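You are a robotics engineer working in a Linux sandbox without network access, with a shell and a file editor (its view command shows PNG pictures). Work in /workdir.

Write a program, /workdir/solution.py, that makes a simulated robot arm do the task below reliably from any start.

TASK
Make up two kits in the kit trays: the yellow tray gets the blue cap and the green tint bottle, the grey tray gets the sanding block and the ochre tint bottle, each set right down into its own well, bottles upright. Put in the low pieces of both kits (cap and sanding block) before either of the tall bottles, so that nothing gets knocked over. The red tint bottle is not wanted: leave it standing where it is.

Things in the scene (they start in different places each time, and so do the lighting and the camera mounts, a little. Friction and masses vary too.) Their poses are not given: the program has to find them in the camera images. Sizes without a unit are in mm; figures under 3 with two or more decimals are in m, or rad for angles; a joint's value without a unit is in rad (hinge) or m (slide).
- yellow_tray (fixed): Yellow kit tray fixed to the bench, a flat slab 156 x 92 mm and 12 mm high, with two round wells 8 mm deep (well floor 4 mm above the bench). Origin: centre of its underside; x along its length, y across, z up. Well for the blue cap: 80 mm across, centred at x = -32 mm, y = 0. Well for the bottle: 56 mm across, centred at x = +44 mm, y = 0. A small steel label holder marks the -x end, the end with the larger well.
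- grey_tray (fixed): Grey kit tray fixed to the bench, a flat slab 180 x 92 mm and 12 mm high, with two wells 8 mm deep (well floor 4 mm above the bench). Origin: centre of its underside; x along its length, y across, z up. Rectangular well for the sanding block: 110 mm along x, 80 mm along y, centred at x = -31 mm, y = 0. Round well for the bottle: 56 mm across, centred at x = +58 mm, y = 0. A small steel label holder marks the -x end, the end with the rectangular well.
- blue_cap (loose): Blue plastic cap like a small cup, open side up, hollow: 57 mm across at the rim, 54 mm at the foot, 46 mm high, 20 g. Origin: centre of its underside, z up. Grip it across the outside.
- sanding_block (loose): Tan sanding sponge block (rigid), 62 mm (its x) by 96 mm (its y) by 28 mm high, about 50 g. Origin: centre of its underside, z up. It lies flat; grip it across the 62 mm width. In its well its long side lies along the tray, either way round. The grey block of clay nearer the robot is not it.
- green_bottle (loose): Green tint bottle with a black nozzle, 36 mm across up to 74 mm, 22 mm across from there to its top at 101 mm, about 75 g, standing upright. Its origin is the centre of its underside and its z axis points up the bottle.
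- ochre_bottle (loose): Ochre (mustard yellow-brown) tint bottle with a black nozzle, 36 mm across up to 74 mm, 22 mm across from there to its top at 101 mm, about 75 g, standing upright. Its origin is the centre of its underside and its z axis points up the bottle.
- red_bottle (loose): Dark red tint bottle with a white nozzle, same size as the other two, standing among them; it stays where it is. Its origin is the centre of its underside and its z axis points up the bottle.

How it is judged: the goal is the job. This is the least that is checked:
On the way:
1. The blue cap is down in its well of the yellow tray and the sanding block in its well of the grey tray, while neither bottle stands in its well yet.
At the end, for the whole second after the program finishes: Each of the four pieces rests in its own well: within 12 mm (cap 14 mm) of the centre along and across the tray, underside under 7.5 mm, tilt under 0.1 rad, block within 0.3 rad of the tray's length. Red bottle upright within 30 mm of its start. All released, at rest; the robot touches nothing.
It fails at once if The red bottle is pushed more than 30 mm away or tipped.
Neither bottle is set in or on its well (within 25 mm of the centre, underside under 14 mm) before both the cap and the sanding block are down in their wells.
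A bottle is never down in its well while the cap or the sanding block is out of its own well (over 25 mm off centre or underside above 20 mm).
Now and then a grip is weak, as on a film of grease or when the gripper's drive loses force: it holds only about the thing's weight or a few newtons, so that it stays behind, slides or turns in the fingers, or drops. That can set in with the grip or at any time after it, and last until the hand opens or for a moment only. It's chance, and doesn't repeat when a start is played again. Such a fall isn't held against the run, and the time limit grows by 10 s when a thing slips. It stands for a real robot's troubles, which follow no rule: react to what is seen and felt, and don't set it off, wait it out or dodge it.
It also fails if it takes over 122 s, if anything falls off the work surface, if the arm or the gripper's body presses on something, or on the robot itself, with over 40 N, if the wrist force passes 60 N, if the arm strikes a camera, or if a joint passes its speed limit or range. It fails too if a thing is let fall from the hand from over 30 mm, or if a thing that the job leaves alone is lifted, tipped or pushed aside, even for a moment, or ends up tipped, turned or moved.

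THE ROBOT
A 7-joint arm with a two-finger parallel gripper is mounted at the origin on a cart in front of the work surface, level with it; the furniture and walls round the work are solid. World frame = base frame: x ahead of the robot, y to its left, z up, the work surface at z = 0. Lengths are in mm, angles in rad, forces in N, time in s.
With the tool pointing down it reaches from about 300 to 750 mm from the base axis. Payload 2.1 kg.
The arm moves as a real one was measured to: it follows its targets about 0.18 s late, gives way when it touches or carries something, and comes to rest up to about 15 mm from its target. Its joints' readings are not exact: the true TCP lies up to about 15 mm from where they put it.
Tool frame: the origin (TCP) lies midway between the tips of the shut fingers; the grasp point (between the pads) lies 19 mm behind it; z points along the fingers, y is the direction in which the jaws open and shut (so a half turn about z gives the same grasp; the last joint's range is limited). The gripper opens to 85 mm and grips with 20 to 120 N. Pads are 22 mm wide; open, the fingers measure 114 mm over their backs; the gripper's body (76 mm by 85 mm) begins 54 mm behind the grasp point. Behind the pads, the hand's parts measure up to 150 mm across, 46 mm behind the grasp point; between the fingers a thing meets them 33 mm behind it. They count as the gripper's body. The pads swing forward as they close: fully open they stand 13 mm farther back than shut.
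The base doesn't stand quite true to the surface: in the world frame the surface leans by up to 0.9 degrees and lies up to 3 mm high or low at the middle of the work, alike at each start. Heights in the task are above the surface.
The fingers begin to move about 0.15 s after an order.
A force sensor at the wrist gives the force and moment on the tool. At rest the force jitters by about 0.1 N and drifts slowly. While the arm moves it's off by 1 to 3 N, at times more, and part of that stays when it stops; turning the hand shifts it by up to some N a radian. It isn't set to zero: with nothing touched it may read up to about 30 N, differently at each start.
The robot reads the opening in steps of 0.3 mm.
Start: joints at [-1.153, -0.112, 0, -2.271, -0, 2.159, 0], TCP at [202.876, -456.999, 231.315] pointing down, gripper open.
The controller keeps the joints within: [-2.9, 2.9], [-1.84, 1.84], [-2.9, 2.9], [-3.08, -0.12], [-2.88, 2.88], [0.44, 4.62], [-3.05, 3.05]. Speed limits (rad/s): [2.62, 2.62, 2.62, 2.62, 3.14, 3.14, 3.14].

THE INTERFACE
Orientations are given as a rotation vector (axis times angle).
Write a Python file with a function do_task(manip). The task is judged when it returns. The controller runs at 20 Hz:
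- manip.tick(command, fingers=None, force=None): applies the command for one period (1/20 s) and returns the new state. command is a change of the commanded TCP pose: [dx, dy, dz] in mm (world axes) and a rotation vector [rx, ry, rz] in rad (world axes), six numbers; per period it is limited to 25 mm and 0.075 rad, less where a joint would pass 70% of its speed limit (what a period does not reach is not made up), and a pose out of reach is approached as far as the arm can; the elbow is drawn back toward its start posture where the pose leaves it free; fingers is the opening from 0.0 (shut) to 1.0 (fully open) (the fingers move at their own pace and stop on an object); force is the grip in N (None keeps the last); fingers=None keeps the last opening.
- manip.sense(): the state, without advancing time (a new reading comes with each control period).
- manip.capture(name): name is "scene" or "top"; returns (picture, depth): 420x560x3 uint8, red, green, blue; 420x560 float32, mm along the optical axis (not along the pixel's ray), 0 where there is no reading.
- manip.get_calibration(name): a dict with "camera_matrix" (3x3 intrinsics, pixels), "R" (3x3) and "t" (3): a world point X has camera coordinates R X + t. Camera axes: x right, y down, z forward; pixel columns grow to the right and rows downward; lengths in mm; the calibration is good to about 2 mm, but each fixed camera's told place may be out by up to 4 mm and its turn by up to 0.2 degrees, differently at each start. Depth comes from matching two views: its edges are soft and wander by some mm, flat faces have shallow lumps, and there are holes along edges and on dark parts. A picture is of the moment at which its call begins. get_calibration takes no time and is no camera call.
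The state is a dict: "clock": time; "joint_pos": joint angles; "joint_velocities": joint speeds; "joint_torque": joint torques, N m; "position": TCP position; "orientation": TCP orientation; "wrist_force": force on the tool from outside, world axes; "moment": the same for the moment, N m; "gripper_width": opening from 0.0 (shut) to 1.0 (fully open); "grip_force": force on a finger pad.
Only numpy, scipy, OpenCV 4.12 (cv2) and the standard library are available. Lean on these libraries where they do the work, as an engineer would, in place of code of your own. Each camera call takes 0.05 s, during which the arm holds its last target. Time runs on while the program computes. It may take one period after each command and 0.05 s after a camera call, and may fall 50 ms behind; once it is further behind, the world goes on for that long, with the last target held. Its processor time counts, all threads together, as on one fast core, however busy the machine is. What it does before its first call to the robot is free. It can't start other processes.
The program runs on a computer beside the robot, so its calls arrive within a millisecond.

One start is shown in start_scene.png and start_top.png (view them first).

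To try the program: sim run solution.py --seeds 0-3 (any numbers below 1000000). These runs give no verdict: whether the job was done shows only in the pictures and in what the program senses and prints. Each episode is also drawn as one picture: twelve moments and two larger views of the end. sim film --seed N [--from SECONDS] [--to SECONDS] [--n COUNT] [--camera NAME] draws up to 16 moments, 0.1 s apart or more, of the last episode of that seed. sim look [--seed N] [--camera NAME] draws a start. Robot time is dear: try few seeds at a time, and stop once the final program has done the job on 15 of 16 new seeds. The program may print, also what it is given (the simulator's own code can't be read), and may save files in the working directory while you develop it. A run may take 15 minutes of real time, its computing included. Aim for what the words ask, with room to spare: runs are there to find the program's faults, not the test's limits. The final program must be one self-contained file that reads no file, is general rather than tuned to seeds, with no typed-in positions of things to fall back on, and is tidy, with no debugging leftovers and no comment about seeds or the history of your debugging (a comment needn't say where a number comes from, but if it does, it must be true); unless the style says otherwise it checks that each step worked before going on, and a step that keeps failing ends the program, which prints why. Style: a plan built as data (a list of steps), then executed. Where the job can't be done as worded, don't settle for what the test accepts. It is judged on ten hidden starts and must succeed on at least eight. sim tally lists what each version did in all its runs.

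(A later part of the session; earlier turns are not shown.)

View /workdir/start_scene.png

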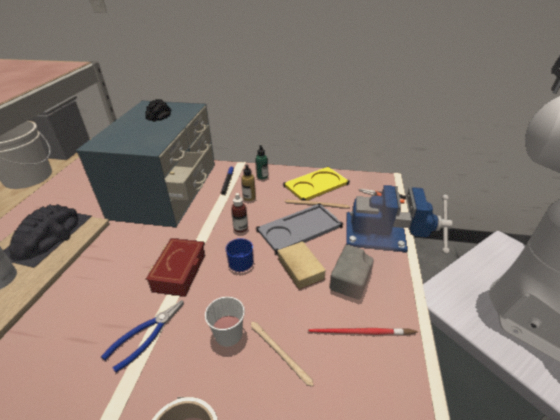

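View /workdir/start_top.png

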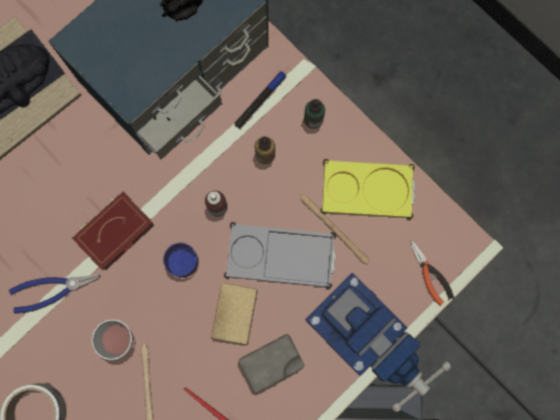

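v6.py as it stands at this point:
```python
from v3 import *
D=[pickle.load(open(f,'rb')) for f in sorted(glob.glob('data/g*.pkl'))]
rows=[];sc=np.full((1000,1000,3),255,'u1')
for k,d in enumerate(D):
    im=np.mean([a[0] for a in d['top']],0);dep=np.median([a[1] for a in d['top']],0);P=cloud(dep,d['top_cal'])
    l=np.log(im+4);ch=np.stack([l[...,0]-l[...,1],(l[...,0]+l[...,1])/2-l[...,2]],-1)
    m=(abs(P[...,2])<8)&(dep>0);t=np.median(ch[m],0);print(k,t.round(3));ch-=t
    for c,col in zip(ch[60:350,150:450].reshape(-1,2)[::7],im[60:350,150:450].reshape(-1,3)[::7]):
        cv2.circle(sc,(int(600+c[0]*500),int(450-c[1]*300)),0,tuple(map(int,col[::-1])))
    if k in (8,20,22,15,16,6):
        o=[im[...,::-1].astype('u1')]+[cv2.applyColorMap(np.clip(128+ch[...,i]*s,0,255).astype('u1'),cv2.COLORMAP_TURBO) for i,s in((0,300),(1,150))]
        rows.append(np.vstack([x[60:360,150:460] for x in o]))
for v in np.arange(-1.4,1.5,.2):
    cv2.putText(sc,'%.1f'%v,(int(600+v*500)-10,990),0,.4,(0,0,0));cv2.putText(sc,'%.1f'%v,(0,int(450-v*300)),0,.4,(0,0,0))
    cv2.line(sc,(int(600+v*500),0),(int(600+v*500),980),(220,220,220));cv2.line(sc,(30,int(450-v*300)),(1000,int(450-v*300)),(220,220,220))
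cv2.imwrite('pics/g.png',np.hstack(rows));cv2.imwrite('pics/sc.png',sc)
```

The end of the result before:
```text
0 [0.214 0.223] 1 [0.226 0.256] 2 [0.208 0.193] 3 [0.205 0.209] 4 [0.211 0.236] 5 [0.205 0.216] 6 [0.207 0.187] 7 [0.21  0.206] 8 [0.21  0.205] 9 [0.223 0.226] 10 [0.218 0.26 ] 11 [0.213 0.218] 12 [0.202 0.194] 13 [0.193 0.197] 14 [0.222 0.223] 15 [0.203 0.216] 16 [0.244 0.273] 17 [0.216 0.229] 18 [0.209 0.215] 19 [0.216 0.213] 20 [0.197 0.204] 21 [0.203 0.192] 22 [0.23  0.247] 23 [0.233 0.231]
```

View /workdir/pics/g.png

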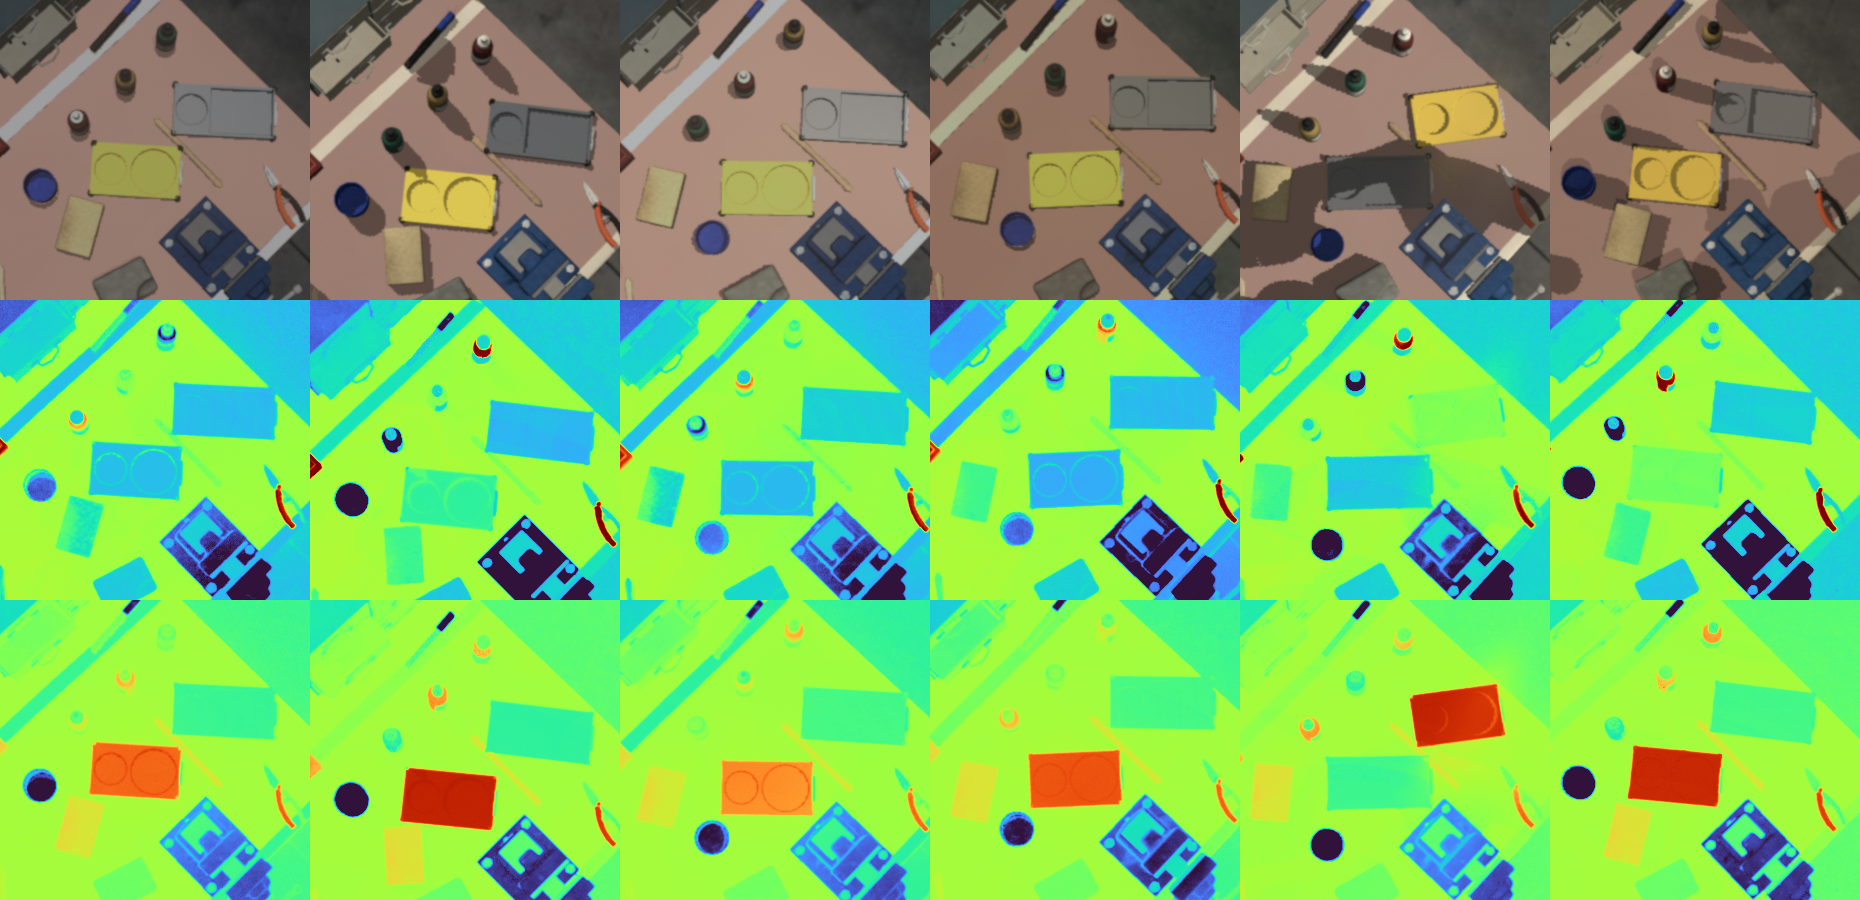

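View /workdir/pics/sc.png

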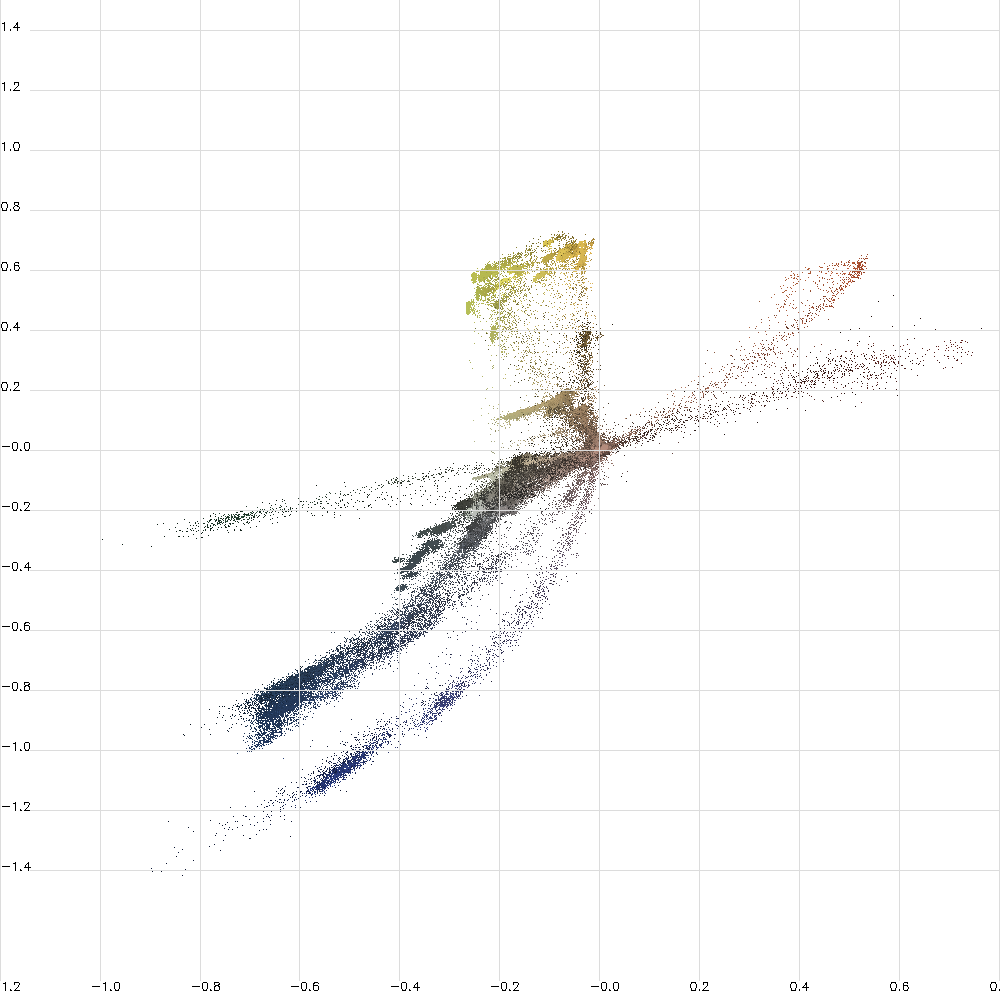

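```bash
cd /workdir; cat > p1.py <<'E'
"""Make up two kits: cap and sanding block first, then the two tint bottles.

The top camera finds the things. The scene camera watches the hand, because the joint
readings are less exact than the wells' clearance. Both cameras are brought into one
bench frame (surface at z = 0), in which everything is planned. Units: mm, rad, N, s.
"""
from collections import deque
from dataclasses import dataclass, replace

import cv2
import numpy as np
from scipy import ndimage
from scipy.optimize import least_squares
from scipy.spatial.transform import Rotation

cv2.setNumThreads(1)

# ---------------------------------------------------------------- the job

TRAY_WIDTH, TRAY_TOP, WELL_FLOOR = 92.0, 12.0, 4.0
TRAY_LENGTH = {"yellow_tray": 156.0, "grey_tray": 180.0}


@dataclass(frozen=True)
class Kind:
    """Shape of a piece, and how it is gripped."""
    width: float        # across the jaws
    length: float       # along the pads
    height: float
    round: bool
    grip_height: float  # TCP above the underside
    opening: float      # jaws on the way in
    force: float


CAP = Kind(57.0, 57.0, 46.0, True, 17.0, 85.0, 30.0)
BLOCK = Kind(62.0, 96.0, 28.0, False, 7.0, 85.0, 45.0)
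BOTTLE = Kind(36.0, 36.0, 101.0, True, 52.0, 70.0, 45.0)
BOTTLE_SHOULDER, BOTTLE_NECK = 74.0, 22.0

KINDS = {"blue_cap": CAP, "sanding_block": BLOCK,
         "green_bottle": BOTTLE, "ochre_bottle": BOTTLE, "red_bottle": BOTTLE}


@dataclass(frozen=True)
class Well:
    tray: str
    along: float        # centre along the tray
    length: float
    width: float


WELLS = {"blue_cap": Well("yellow_tray", -32.0, 80.0, 80.0),
         "green_bottle": Well("yellow_tray", 44.0, 56.0, 56.0),
         "sanding_block": Well("grey_tray", -31.0, 110.0, 80.0),
         "ochre_bottle": Well("grey_tray", 58.0, 56.0, 56.0)}

LOW_PIECES = ("blue_cap", "sanding_block")
TALL_PIECES = ("green_bottle", "ochre_bottle")

# Tests on chromaticity relative to the bench: a is redness, b is yellowness.
COLOURS = {
    "yellow_tray": lambda a, b: (b > 0.25) & (a < 0.1),
    "grey_tray": lambda a, b: (a < -0.08) & (b < -0.04) & (b > -0.45),
    "blue_cap": lambda a, b: (b < -0.4) & (b - a < -0.33),
    "sanding_block": lambda a, b: (b > 0.04) & (b < 0.28) & (a < -0.02),
    "green_bottle": lambda a, b: (a < -0.27) & (b > 0.55 * a),
    "ochre_bottle": lambda a, b: (b > 0.12) & (a > -0.11) & (a < 0.08),
    "red_bottle": lambda a, b: (a > 0.08) & (b < a),
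}


class StepFailed(Exception):
    """A step cannot be completed; the message says why."""


# ---------------------------------------------------------------- geometry

UP = np.array([0.0, 0.0, 1.0])


def about_z(angle):
    return Rotation.from_rotvec(angle * UP)


def heading(angle):
    return np.array([np.cos(angle), np.sin(angle), 0.0])


def wrap(angle, period=2 * np.pi):
    return (angle + period / 2) % period - period / 2


def ring(radius, z, count=24):
    t = np.linspace(0, 2 * np.pi, count, endpoint=False)
    return np.c_[radius * np.cos(t), radius * np.sin(t), np.full(count, z)]


def box_corners(length, width, height):
    return np.array([[x * length / 2, y * width / 2, z]
                     for x in (-1, 1) for y in (-1, 1) for z in (0.0, height)])


@dataclass(frozen=True)
class Thing:
    """A located thing. Its origin is the centre of its underside; x is its long side."""
    name: str
    position: np.ndarray
    yaw: float = 0.0
    lying: bool = False     # on its side, its top pointing along yaw

    @property
    def rotation(self):
        return about_z(self.yaw) * Rotation.from_rotvec([0, np.pi / 2 * self.lying, 0])

    def shape(self):
        """Points, in the thing's own frame, whose convex hull is the thing."""
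        if self.name in TRAY_LENGTH:
            return box_corners(TRAY_LENGTH[self.name], TRAY_WIDTH, TRAY_TOP)
        kind = KINDS[self.name]
        radius = kind.width / 2
        if kind is BLOCK:
            return box_corners(kind.length, kind.width, kind.height)
        if kind is CAP:
            return np.vstack([ring(radius - 1.5, 0), ring(radius, kind.height)])
        return np.vstack([ring(radius, 0), ring(radius, BOTTLE_SHOULDER - 8),
                          ring(BOTTLE_NECK / 2, BOTTLE_SHOULDER + 10), ring(3, kind.height)])

    def hull(self):
        return self.rotation.apply(self.shape()) + self.position

    def local(self, points):
        return self.rotation.inv().apply(points - self.position)


# ---------------------------------------------------------------- cameras

class Camera:
    def __init__(self, manip, name):
        self.manip, self.name = manip, name
        calibration = manip.get_calibration(name)
        self.K, self.R, self.t = (np.array(calibration[key], float)
                                  for key in ("camera_matrix", "R", "t"))
        self.bench_chroma = np.zeros(2, np.float32)

    @property
    def centre(self):
        return -self.R.T @ self.t

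    def project(self, points):
        q = (points @ self.R.T + self.t) @ self.K.T
        return (q[..., :2] / q[..., 2:]).astype(np.float32)

    def rays(self, u, v):
        """Bench-frame step per mm of depth through the given pixels."""
        x, y = (u - self.K[0, 2]) / self.K[0, 0], (v - self.K[1, 2]) / self.K[1, 1]
        return np.stack([x, y, np.ones_like(x)], -1) @ self.R

    def at_height(self, u, v, z):
        rays = self.rays(np.asarray(u, float), np.asarray(v, float))
        return self.centre + rays * ((z - self.centre[2]) / rays[..., 2:])

    def shift(self, offset):
        """Move everything this camera sees by offset."""
        self.t = self.t - self.R @ offset

    def look(self, frames):
        return View(self, [self.manip.capture(self.name) for _ in range(frames)])

    def level(self, view):
        """Put the bench surface at z = 0 and take its colour as the reference."""
        points, chroma = view.points[::3, ::3], view.chroma[::3, ::3]
        reach = np.hypot(points[..., 0], points[..., 1])
        low = (np.abs(points[..., 2]) < 20) & (reach > 300) & (reach < 800)
        if low.sum() < 500:
            raise StepFailed(f"the {self.name} camera does not see the bench")
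        colour = np.median(chroma[low], axis=0)
        points = points[low & (np.linalg.norm(chroma - colour, axis=-1) < 0.05)]
        middle = points.mean(axis=0)
        terms = np.c_[points[:, :2] - middle[:2], np.ones(len(points))]
        slope_x, slope_y, middle[2] = least_squares(
            lambda plane: terms @ plane - points[:, 2], np.zeros(3), lambda _: terms,
            loss="soft_l1", f_scale=2.0, x_scale="jac").x
        lean = Rotation.from_rotvec([slope_y, -slope_x, 0]).as_matrix()
        self.t = self.t + self.R @ (middle - lean @ (middle * [1, 1, 0]))
        self.R = self.R @ lean
        self.bench_chroma = self.bench_chroma + colour
        return View(self, view.frames)


class View:
    """Averaged frames of one camera: brightness, shadow-free chromaticity and 3-D points."""

    def __init__(self, camera, frames):
        self.camera, self.frames = camera, frames
        colour = np.mean([picture for picture, _ in frames], axis=0, dtype=np.float32)
        red, green, blue = cv2.split(np.log(colour + 4))
        self.brightness = colour.mean(axis=2)
        self.chroma = cv2.merge([red - green, (red + green) / 2 - blue]) - camera.bench_chroma
        depths = np.array([cv2.medianBlur(depth, 3) for _, depth in frames])
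        with np.errstate(invalid="ignore"):
            depth = depths.sum(axis=0) / (depths > 0).sum(axis=0)
        v, u = np.indices(depth.shape, dtype=float)
        self.points = camera.centre + camera.rays(u, v) * depth[..., None]
        self.height = self.points[..., 2]

    def coloured(self, name):
        return COLOURS[name](self.chroma[..., 0], self.chroma[..., 1])

    def silhouette(self, thing, grow=0):
        mask = np.zeros(self.height.shape, np.uint8)
        outline = cv2.convexHull(self.camera.project(thing.hull())).round().astype(np.int32)
        cv2.fillConvexPoly(mask, outline, 1)
        return cv2.dilate(mask, disc(grow)) > 0

    def outline_contrast(self, thing, shifts):
        """Colour contrast along the thing's outline, for each trial shift of the thing."""
        hull = thing.hull()
        corners = hull[cv2.convexHull(self.camera.project(hull), returnPoints=False)[:, 0]]
        corners = np.vstack([corners, corners[:1]])
        steps = np.linalg.norm(np.diff(self.camera.project(corners), axis=0), axis=1)
        run = np.r_[0, np.cumsum(steps)]
        marks = np.linspace(0, run[-1], 80, endpoint=False)
        outline = np.stack([np.interp(marks, run, axis) for axis in corners.T], axis=1)
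        pixels = self.camera.project(outline)
        normal = (np.roll(pixels, 1, 0) - np.roll(pixels, -1, 0))[:, ::-1] * np.float32([1, -1])
        normal *= 1.2 / np.linalg.norm(normal, axis=1, keepdims=True)
        pixels = self.camera.project(outline + shifts[:, None])
        step = sample(self.chroma, pixels + normal) - sample(self.chroma, pixels - normal)
        return np.sqrt(np.linalg.norm(step, axis=-1)).mean(axis=1)

    def refine(self, thing):
        """Slide (and turn) the thing's outline onto the colour edges in the picture."""
        turns = thing.lying or thing.name in TRAY_LENGTH or not KINDS[thing.name].round
        for span, turn in ((6.0, 0.09), (3.0, 0.03)):
            shifts = shift_grid(span)
            yaws = thing.yaw + (np.linspace(-turn, turn, 7) if turns else np.zeros(1))
            score = np.array([self.outline_contrast(replace(thing, yaw=yaw), shifts) for yaw in yaws])
            weight = peak_weights(score)
            thing = replace(thing, position=thing.position + weight.sum(axis=0) @ shifts,
                            yaw=weight.sum(axis=1) @ yaws)
        return thing


def disc(radius):
    return cv2.getStructuringElement(cv2.MORPH_ELLIPSE, (2 * radius + 1, 2 * radius + 1))


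def sample(image, pixels):
    return cv2.remap(image, pixels, None, cv2.INTER_LINEAR, borderMode=cv2.BORDER_REPLICATE)


def shift_grid(span, count=11):
    x, y = np.meshgrid(*[np.linspace(-span, span, count)] * 2)
    return np.c_[x.ravel(), y.ravel(), np.zeros(x.size)]


def peak_weights(score):
    weight = np.exp((score / score.max() - 1) * 60)
    return weight / weight.sum()


def blobs(mask, opening=0, closing=0, least=15):
    """The connected patches of a mask, as (rows, columns)."""
    mask = cv2.morphologyEx(mask.astype(np.uint8), cv2.MORPH_CLOSE, disc(closing))
    labels, _ = ndimage.label(cv2.morphologyEx(mask, cv2.MORPH_OPEN, disc(opening)))
    return [blob for blob in ndimage.value_indices(labels, ignore_value=0).values()
            if len(blob[0]) >= least]


# ---------------------------------------------------------------- finding things

def best_rectangle(view, patches, z, length, width, name, tolerance):
    """Centre and direction of the patch most like a length x width rectangle at height z."""
    found = []
    for rows, columns in patches:
        outline = view.camera.at_height(columns, rows, z)[:, :2].astype(np.float32)
        centre, size, degrees = cv2.minAreaRect(outline)
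        yaw = np.radians(degrees) + (np.pi / 2 if size[0] < size[1] else 0)
        misfit = max(abs(max(size) - length), abs(min(size) - width))
        found.append((misfit, centre, yaw))
    misfit, centre, yaw = min(found, default=(np.inf, None, None))
    if misfit > tolerance:
        raise StepFailed(f"cannot find the {name}")
    return np.array([*centre, 0.0]), yaw


def find_tray(view, name):
    mask = view.coloured(name) & (view.height > -10) & (view.height < 22)
    centre, yaw = best_rectangle(view, blobs(mask, opening=10, closing=2), TRAY_TOP,
                                 TRAY_LENGTH[name], TRAY_WIDTH, name, 20)
    tray = view.refine(Thing(name, centre, yaw))
    return max((tray, replace(tray, yaw=tray.yaw + np.pi)), key=lambda t: well_match(view, t))


def well_match(view, tray):
    """How well the tray's measured relief agrees with its wells, this way round."""
    inside = view.silhouette(tray) & np.isfinite(view.height)
    x, y, z = tray.local(view.points[inside]).T
    relief = np.full(len(z), TRAY_TOP)
    for name, well in WELLS.items():
        if well.tray == tray.name:
            u, v = (x - well.along) / (well.length / 2), y / (well.width / 2)
            relief[np.linalg.norm([u, v], 2 if KINDS[name].round else np.inf, axis=0) < 1] = WELL_FLOOR
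    keep = (np.abs(x) < TRAY_LENGTH[tray.name] / 2 - 5) & (np.abs(y) < TRAY_WIDTH / 2 - 5)
    terms = np.c_[relief, x, y, np.ones(len(z))][keep]
    return np.linalg.lstsq(terms, z[keep], rcond=None)[0][0]


def find_cap(view, region):
    patches = blobs(view.coloured("blue_cap") & region, opening=4, closing=2)
    centre, _ = best_rectangle(view, patches, CAP.height * 0.6, CAP.width, CAP.width, "blue_cap", 16)
    return view.refine(Thing("blue_cap", centre))


def find_block(view, region):
    mask = view.coloured("sanding_block") & region & (view.height > 16)
    patches = blobs(mask, opening=4, closing=2)
    centre, yaw = best_rectangle(view, patches, BLOCK.height, BLOCK.length, BLOCK.width,
                                 "sanding_block", 16)
    return view.refine(Thing("sanding_block", centre, yaw))


def find_standing_bottle(view, region, name):
    """The bottle-sized tall patch with most of the bottle's colour, or None."""
    best, most = None, 8
    for blob in blobs((view.height > 52) & region, closing=3, least=60):
        points = view.points[blob]
        points = points[points[:, 2] > 52]
        if np.ptp(points[:, :2], axis=0).max() > 1.6 * BOTTLE.width:
            continue
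        bottle = Thing(name, np.r_[points[:, :2].mean(axis=0), 0.0])
        inside = view.silhouette(bottle) & ~(view.height < 30)
        votes = {other: np.count_nonzero(view.coloured(other) & inside)
                 for other, kind in KINDS.items() if kind is BOTTLE}
        if votes[name] > most and votes[name] == max(votes.values()):
            best, most = bottle, votes[name]
    return best and view.refine(best)


def match_cameras(top, scene_view, things):
    """Shift the top camera so that the things it found lie where the scene camera sees them."""
    total = np.zeros(3)
    for span in (15.0, 5.0):
        shifts = total + shift_grid(span)
        total = peak_weights(sum(scene_view.outline_contrast(t, shifts) for t in things)) @ shifts
    top.shift(total)
    return [replace(thing, position=thing.position + total) for thing in things]
E
cat > t1.py <<'E'
from p1 import *
import pickle,glob,time
np.set_printoptions(precision=1,suppress=True,linewidth=220)
class M:
    def __init__(s,d): s.d=d;s.i=0
    def get_calibration(s,n): return s.d[n+'_cal']
    def capture(s,n): s.i+=1;return s.d[n][s.i%len(s.d[n])]
ims=[];ims2=[];E={}
for k,f in enumerate(sorted(glob.glob('data/g*.pkl'))):
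    m=M(pickle.load(open(f,'rb')));t0=time.process_time()
    top,sc=Camera(m,'top'),Camera(m,'scene');v=top.level(top.look(3));sv=sc.level(sc.look(3))
    reg=np.ones(v.height.shape,bool)
    T=[find_tray(v,n) for n in TRAY_LENGTH]+[find_cap(v,reg),find_block(v,reg)]+[find_standing_bottle(v,reg,n) for n in list(KINDS)[2:]]
    wm=[(round(well_match(v,t),2),round(well_match(v,replace(t,yaw=t.yaw+np.pi)),2),round(wrap(t.yaw),2)) for t in T[:2]]
    def draw(v,T,S=3):
        im=cv2.resize(v.frames[0][0][...,::-1],None,fx=S,fy=S,interpolation=cv2.INTER_CUBIC)
        for t in T: cv2.polylines(im,[((cv2.convexHull(v.camera.project(t.hull()))*S+(S-1)/2)*8).astype('i4')],True,dict(g=(0,255,0),o=(0,255,255),r=(0,0,255)).get(t.name[0],(255,255,255)),1,cv2.LINE_AA,3)
        return im
    ims.append(draw(v,T)[180:1020,450:1350])
    T2=match_cameras(top,sv,T);dt=time.process_time()-t0
    ims2.append(draw(sv,T2,5)[700:1500,1000:1900])
    o=[]
    for t in T2:
        r=sv.refine(t);E.setdefault(t.name,[]).append((r.position-t.position)[:2])
        if t.name in KINDS and KINDS[t.name].round:
            R=KINDS[t.name].width/2;P=sv.points.reshape(-1,3)-t.position;d=sc.centre[:2]-t.position[:2];d/=np.linalg.norm(d)
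            P=P[(np.hypot(P[:,0],P[:,1])<R+8)&(P[:,2]>12)&(P[:,2]<(60 if R<20 else 32))&(P[:,:2]@d>0)]
            if len(P)>40:
                e=least_squares(lambda p:np.hypot(*(P[:,:2]-p).T)-R,[0,0],loss='soft_l1').x;o.append(e);E.setdefault('depth'+t.name,[]).append(e)
    print(k,'%.2fs'%dt,(T2[0].position-T[0].position)[:2],np.array(wm).ravel().tolist(),*o)
for n,e in E.items(): print(n,np.median(e,0),np.std(e,0))
for nm,I in(('g',ims),('g2',ims2)): cv2.imwrite(f'pics/{nm}.png',np.vstack([np.hstack([I[i] for i in r]) for r in((6,20),(22,16))]))
E
python3 t1.py
```

View /workdir/pics/g.png

View /workdir/pics/g2.png

```text
0 0.19s [-3.2  2.5] [0.72, 0.44, 1.46, 0.74, 0.08, 1.47] [0.1 0.1] [2.5 0.7] [ 2.  -0.8] [-1.1  0.6]
1 0.49s [ 4.5 -4.4] [0.71, 0.29, 1.65, 0.66, 0.16, 1.58] [ 1.1 -0.9] [-0.1 -0.2] [0.6 1.7] [-0.8 -1.1]
2 0.48s [1.9 4. ] [0.79, 0.3, 1.49, 0.64, 0.17, 1.59] [-0.8  0.6] [-3.4  2.8] [-0.9  0.8] [-1.8 -0.8]
3 0.49s [-6.4 -1. ] [0.76, 0.27, 1.62, 0.81, 0.08, 1.45] [0.  1.2] [0.  1.3] [-0.7  0.4] [-2.1  1.1]
4 0.47s [ 5.4 -0.5] [0.79, 0.38, 1.46, 0.69, 0.2, 1.52] [-0.9 -0.2] [0.6 3. ] [-2.3  0.3] [-3.8  2. ]
5 0.46s [ 3.9 -1.1] [0.79, 0.33, 1.49, 0.61, 0.19, 1.47] [-0.4  0.6] [1.6 1.4] [1.1 2.7] [0.6 1.3]
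6 0.47s [1.5 2.5] [0.77, 0.31, 1.53, 0.56, 0.1, 1.54] [0.6 0.2] [0.5 0.7] [ 1.6 -0.1] [0.7 0.5]
7 0.47s [-2.3 -1.2] [0.79, 0.28, 1.65, 0.62, 0.03, 1.51] [0.4 1.4] [-0.3  0.4] [0.3 2.3] [-3.1 -0.7]
8 0.50s [0.6 2.2] [0.71, 0.34, 1.48, 0.62, 0.16, 1.46] [ 1.4 -0.8] [1.5 1.6] [ 0.7 -1.5] [-2.1  3. ]
9 0.50s [-2.3  0.5] [0.65, 0.16, 1.61, 0.65, 0.08, 1.53] [ 1.2 -1.6] [1.4 2.4] [-0.9 -0.9] [1.7 0. ]
10 0.48s [1.  2.3] [0.65, 0.12, 1.54, 0.74, 0.08, 1.64] [ 1.6 -0. ] [-3.1  2.2] [-1.2  0.4] [-2.7  2.6]
11 0.50s [-6.6 -0.1] [0.7, 0.24, 1.6, 0.67, 0.12, 1.68] [ 0.5 -0.5] [3.1 2.4] [2.4 2. ] [-0.8  1. ]
12 0.49s [ 0.2 -3.1] [0.64, 0.22, 1.48, 0.72, 0.11, 1.49] [-1.2 -0.1] [-0.5 -0.2] [0.5 3.2] [-5.1 -0.7]
13 0.48s [-2.3 -0.7] [0.76, 0.42, 1.45, 0.68, 0.26, 1.51] [-0.9  1. ] [0.5 1.2] [ 3.3 -0.9] [1.3 1.6]
14 0.47s [-0.6 -0.4] [0.61, 0.22, 1.63, 0.65, 0.16, 1.66] [ 1.6 -0.9] [1.  0.8] [-0.5 -0.7] [-0.2  1.1]
15 0.49s [-1.4 -6. ] [0.67, 0.25, 1.55, 0.62, 0.1, 1.5] [-0.7 -0.5] [-0.6 -0.2] [-4.4  1.1] [-1.7 -0.6]
16 0.50s [ 8.4 -0. ] [0.68, 0.33, 1.6, 0.73, 0.03, 1.54] [ 0.1 -0.3] [2.1 1.1] [1.5 1.1] [0.4 0.4]
17 0.52s [ 0.8 -7.1] [0.61, 0.27, 1.59, 0.71, 0.12, 1.47] [-0.1  1. ] [1.3 0.5] [ 2.1 -1.1] [-0.4  0.5]
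18 0.46s [7.7 3.2] [0.79, 0.34, 1.66, 0.73, 0.17, 1.53] [-0.  1.] [0.3 1.5] [1.3 0.3] [-0.9 -1.8]
19 0.47s [-3.  -4.1] [0.6, 0.25, 1.58, 0.68, 0.06, 1.47] [-1.3 -0.8] [2.2 0.7] [ 4.1 -1. ] [1.2 0.2]
20 0.49s [0.3 1.6] [0.7, 0.21, 1.69, 0.64, 0.16, 1.57] [0.9 0.2] [ 3.3 -0.1] [ 1.1 -1.4] [-0.1 -0.5]
21 0.48s [ 0.1 -5.2] [0.59, 0.19, 1.48, 0.75, 0.02, 1.47] [-0.4 -0.6] [0.8 1.4] [-0.5 -1.5] [0.7 1.3]
22 0.47s [-4.4  2.7] [0.84, 0.32, 1.5, 0.57, 0.08, 1.47] [ 0.5 -1.7] [-0.  -0.5] [1.3 0.7] [0.3 0.7]
23 0.49s [-5.3  3.1] [0.75, 0.28, 1.65, 0.87, 0.11, 1.61] [0.4 0.2] [0.8 0.4] [0.7 0.1] [-2.5  0.9]
yellow_tray [-0.1 -0.4] [0.4 1. ]
grey_tray [-0.6 -0. ] [0.6 0.7]
blue_cap [ 0.2 -0.3] [0.7 0.5]
depthblue_cap [ 0.1 -0.1] [0.8 0.8]
sanding_block [-0.7  0.2] [0.8 0.4]
green_bottle [2.  0.2] [1.7 1.5]
depthgreen_bottle [0.7 0.9] [1.6 1. ]
ochre_bottle [-0.   0.6] [1.9 1.3]
depthochre_bottle [0.7 0.3] [1.8 1.3]
red_bottle [ 2.6 -2.3] [2.6 1.9]
depthred_bottle [-0.8  0.5] [1.7 1.2]
```

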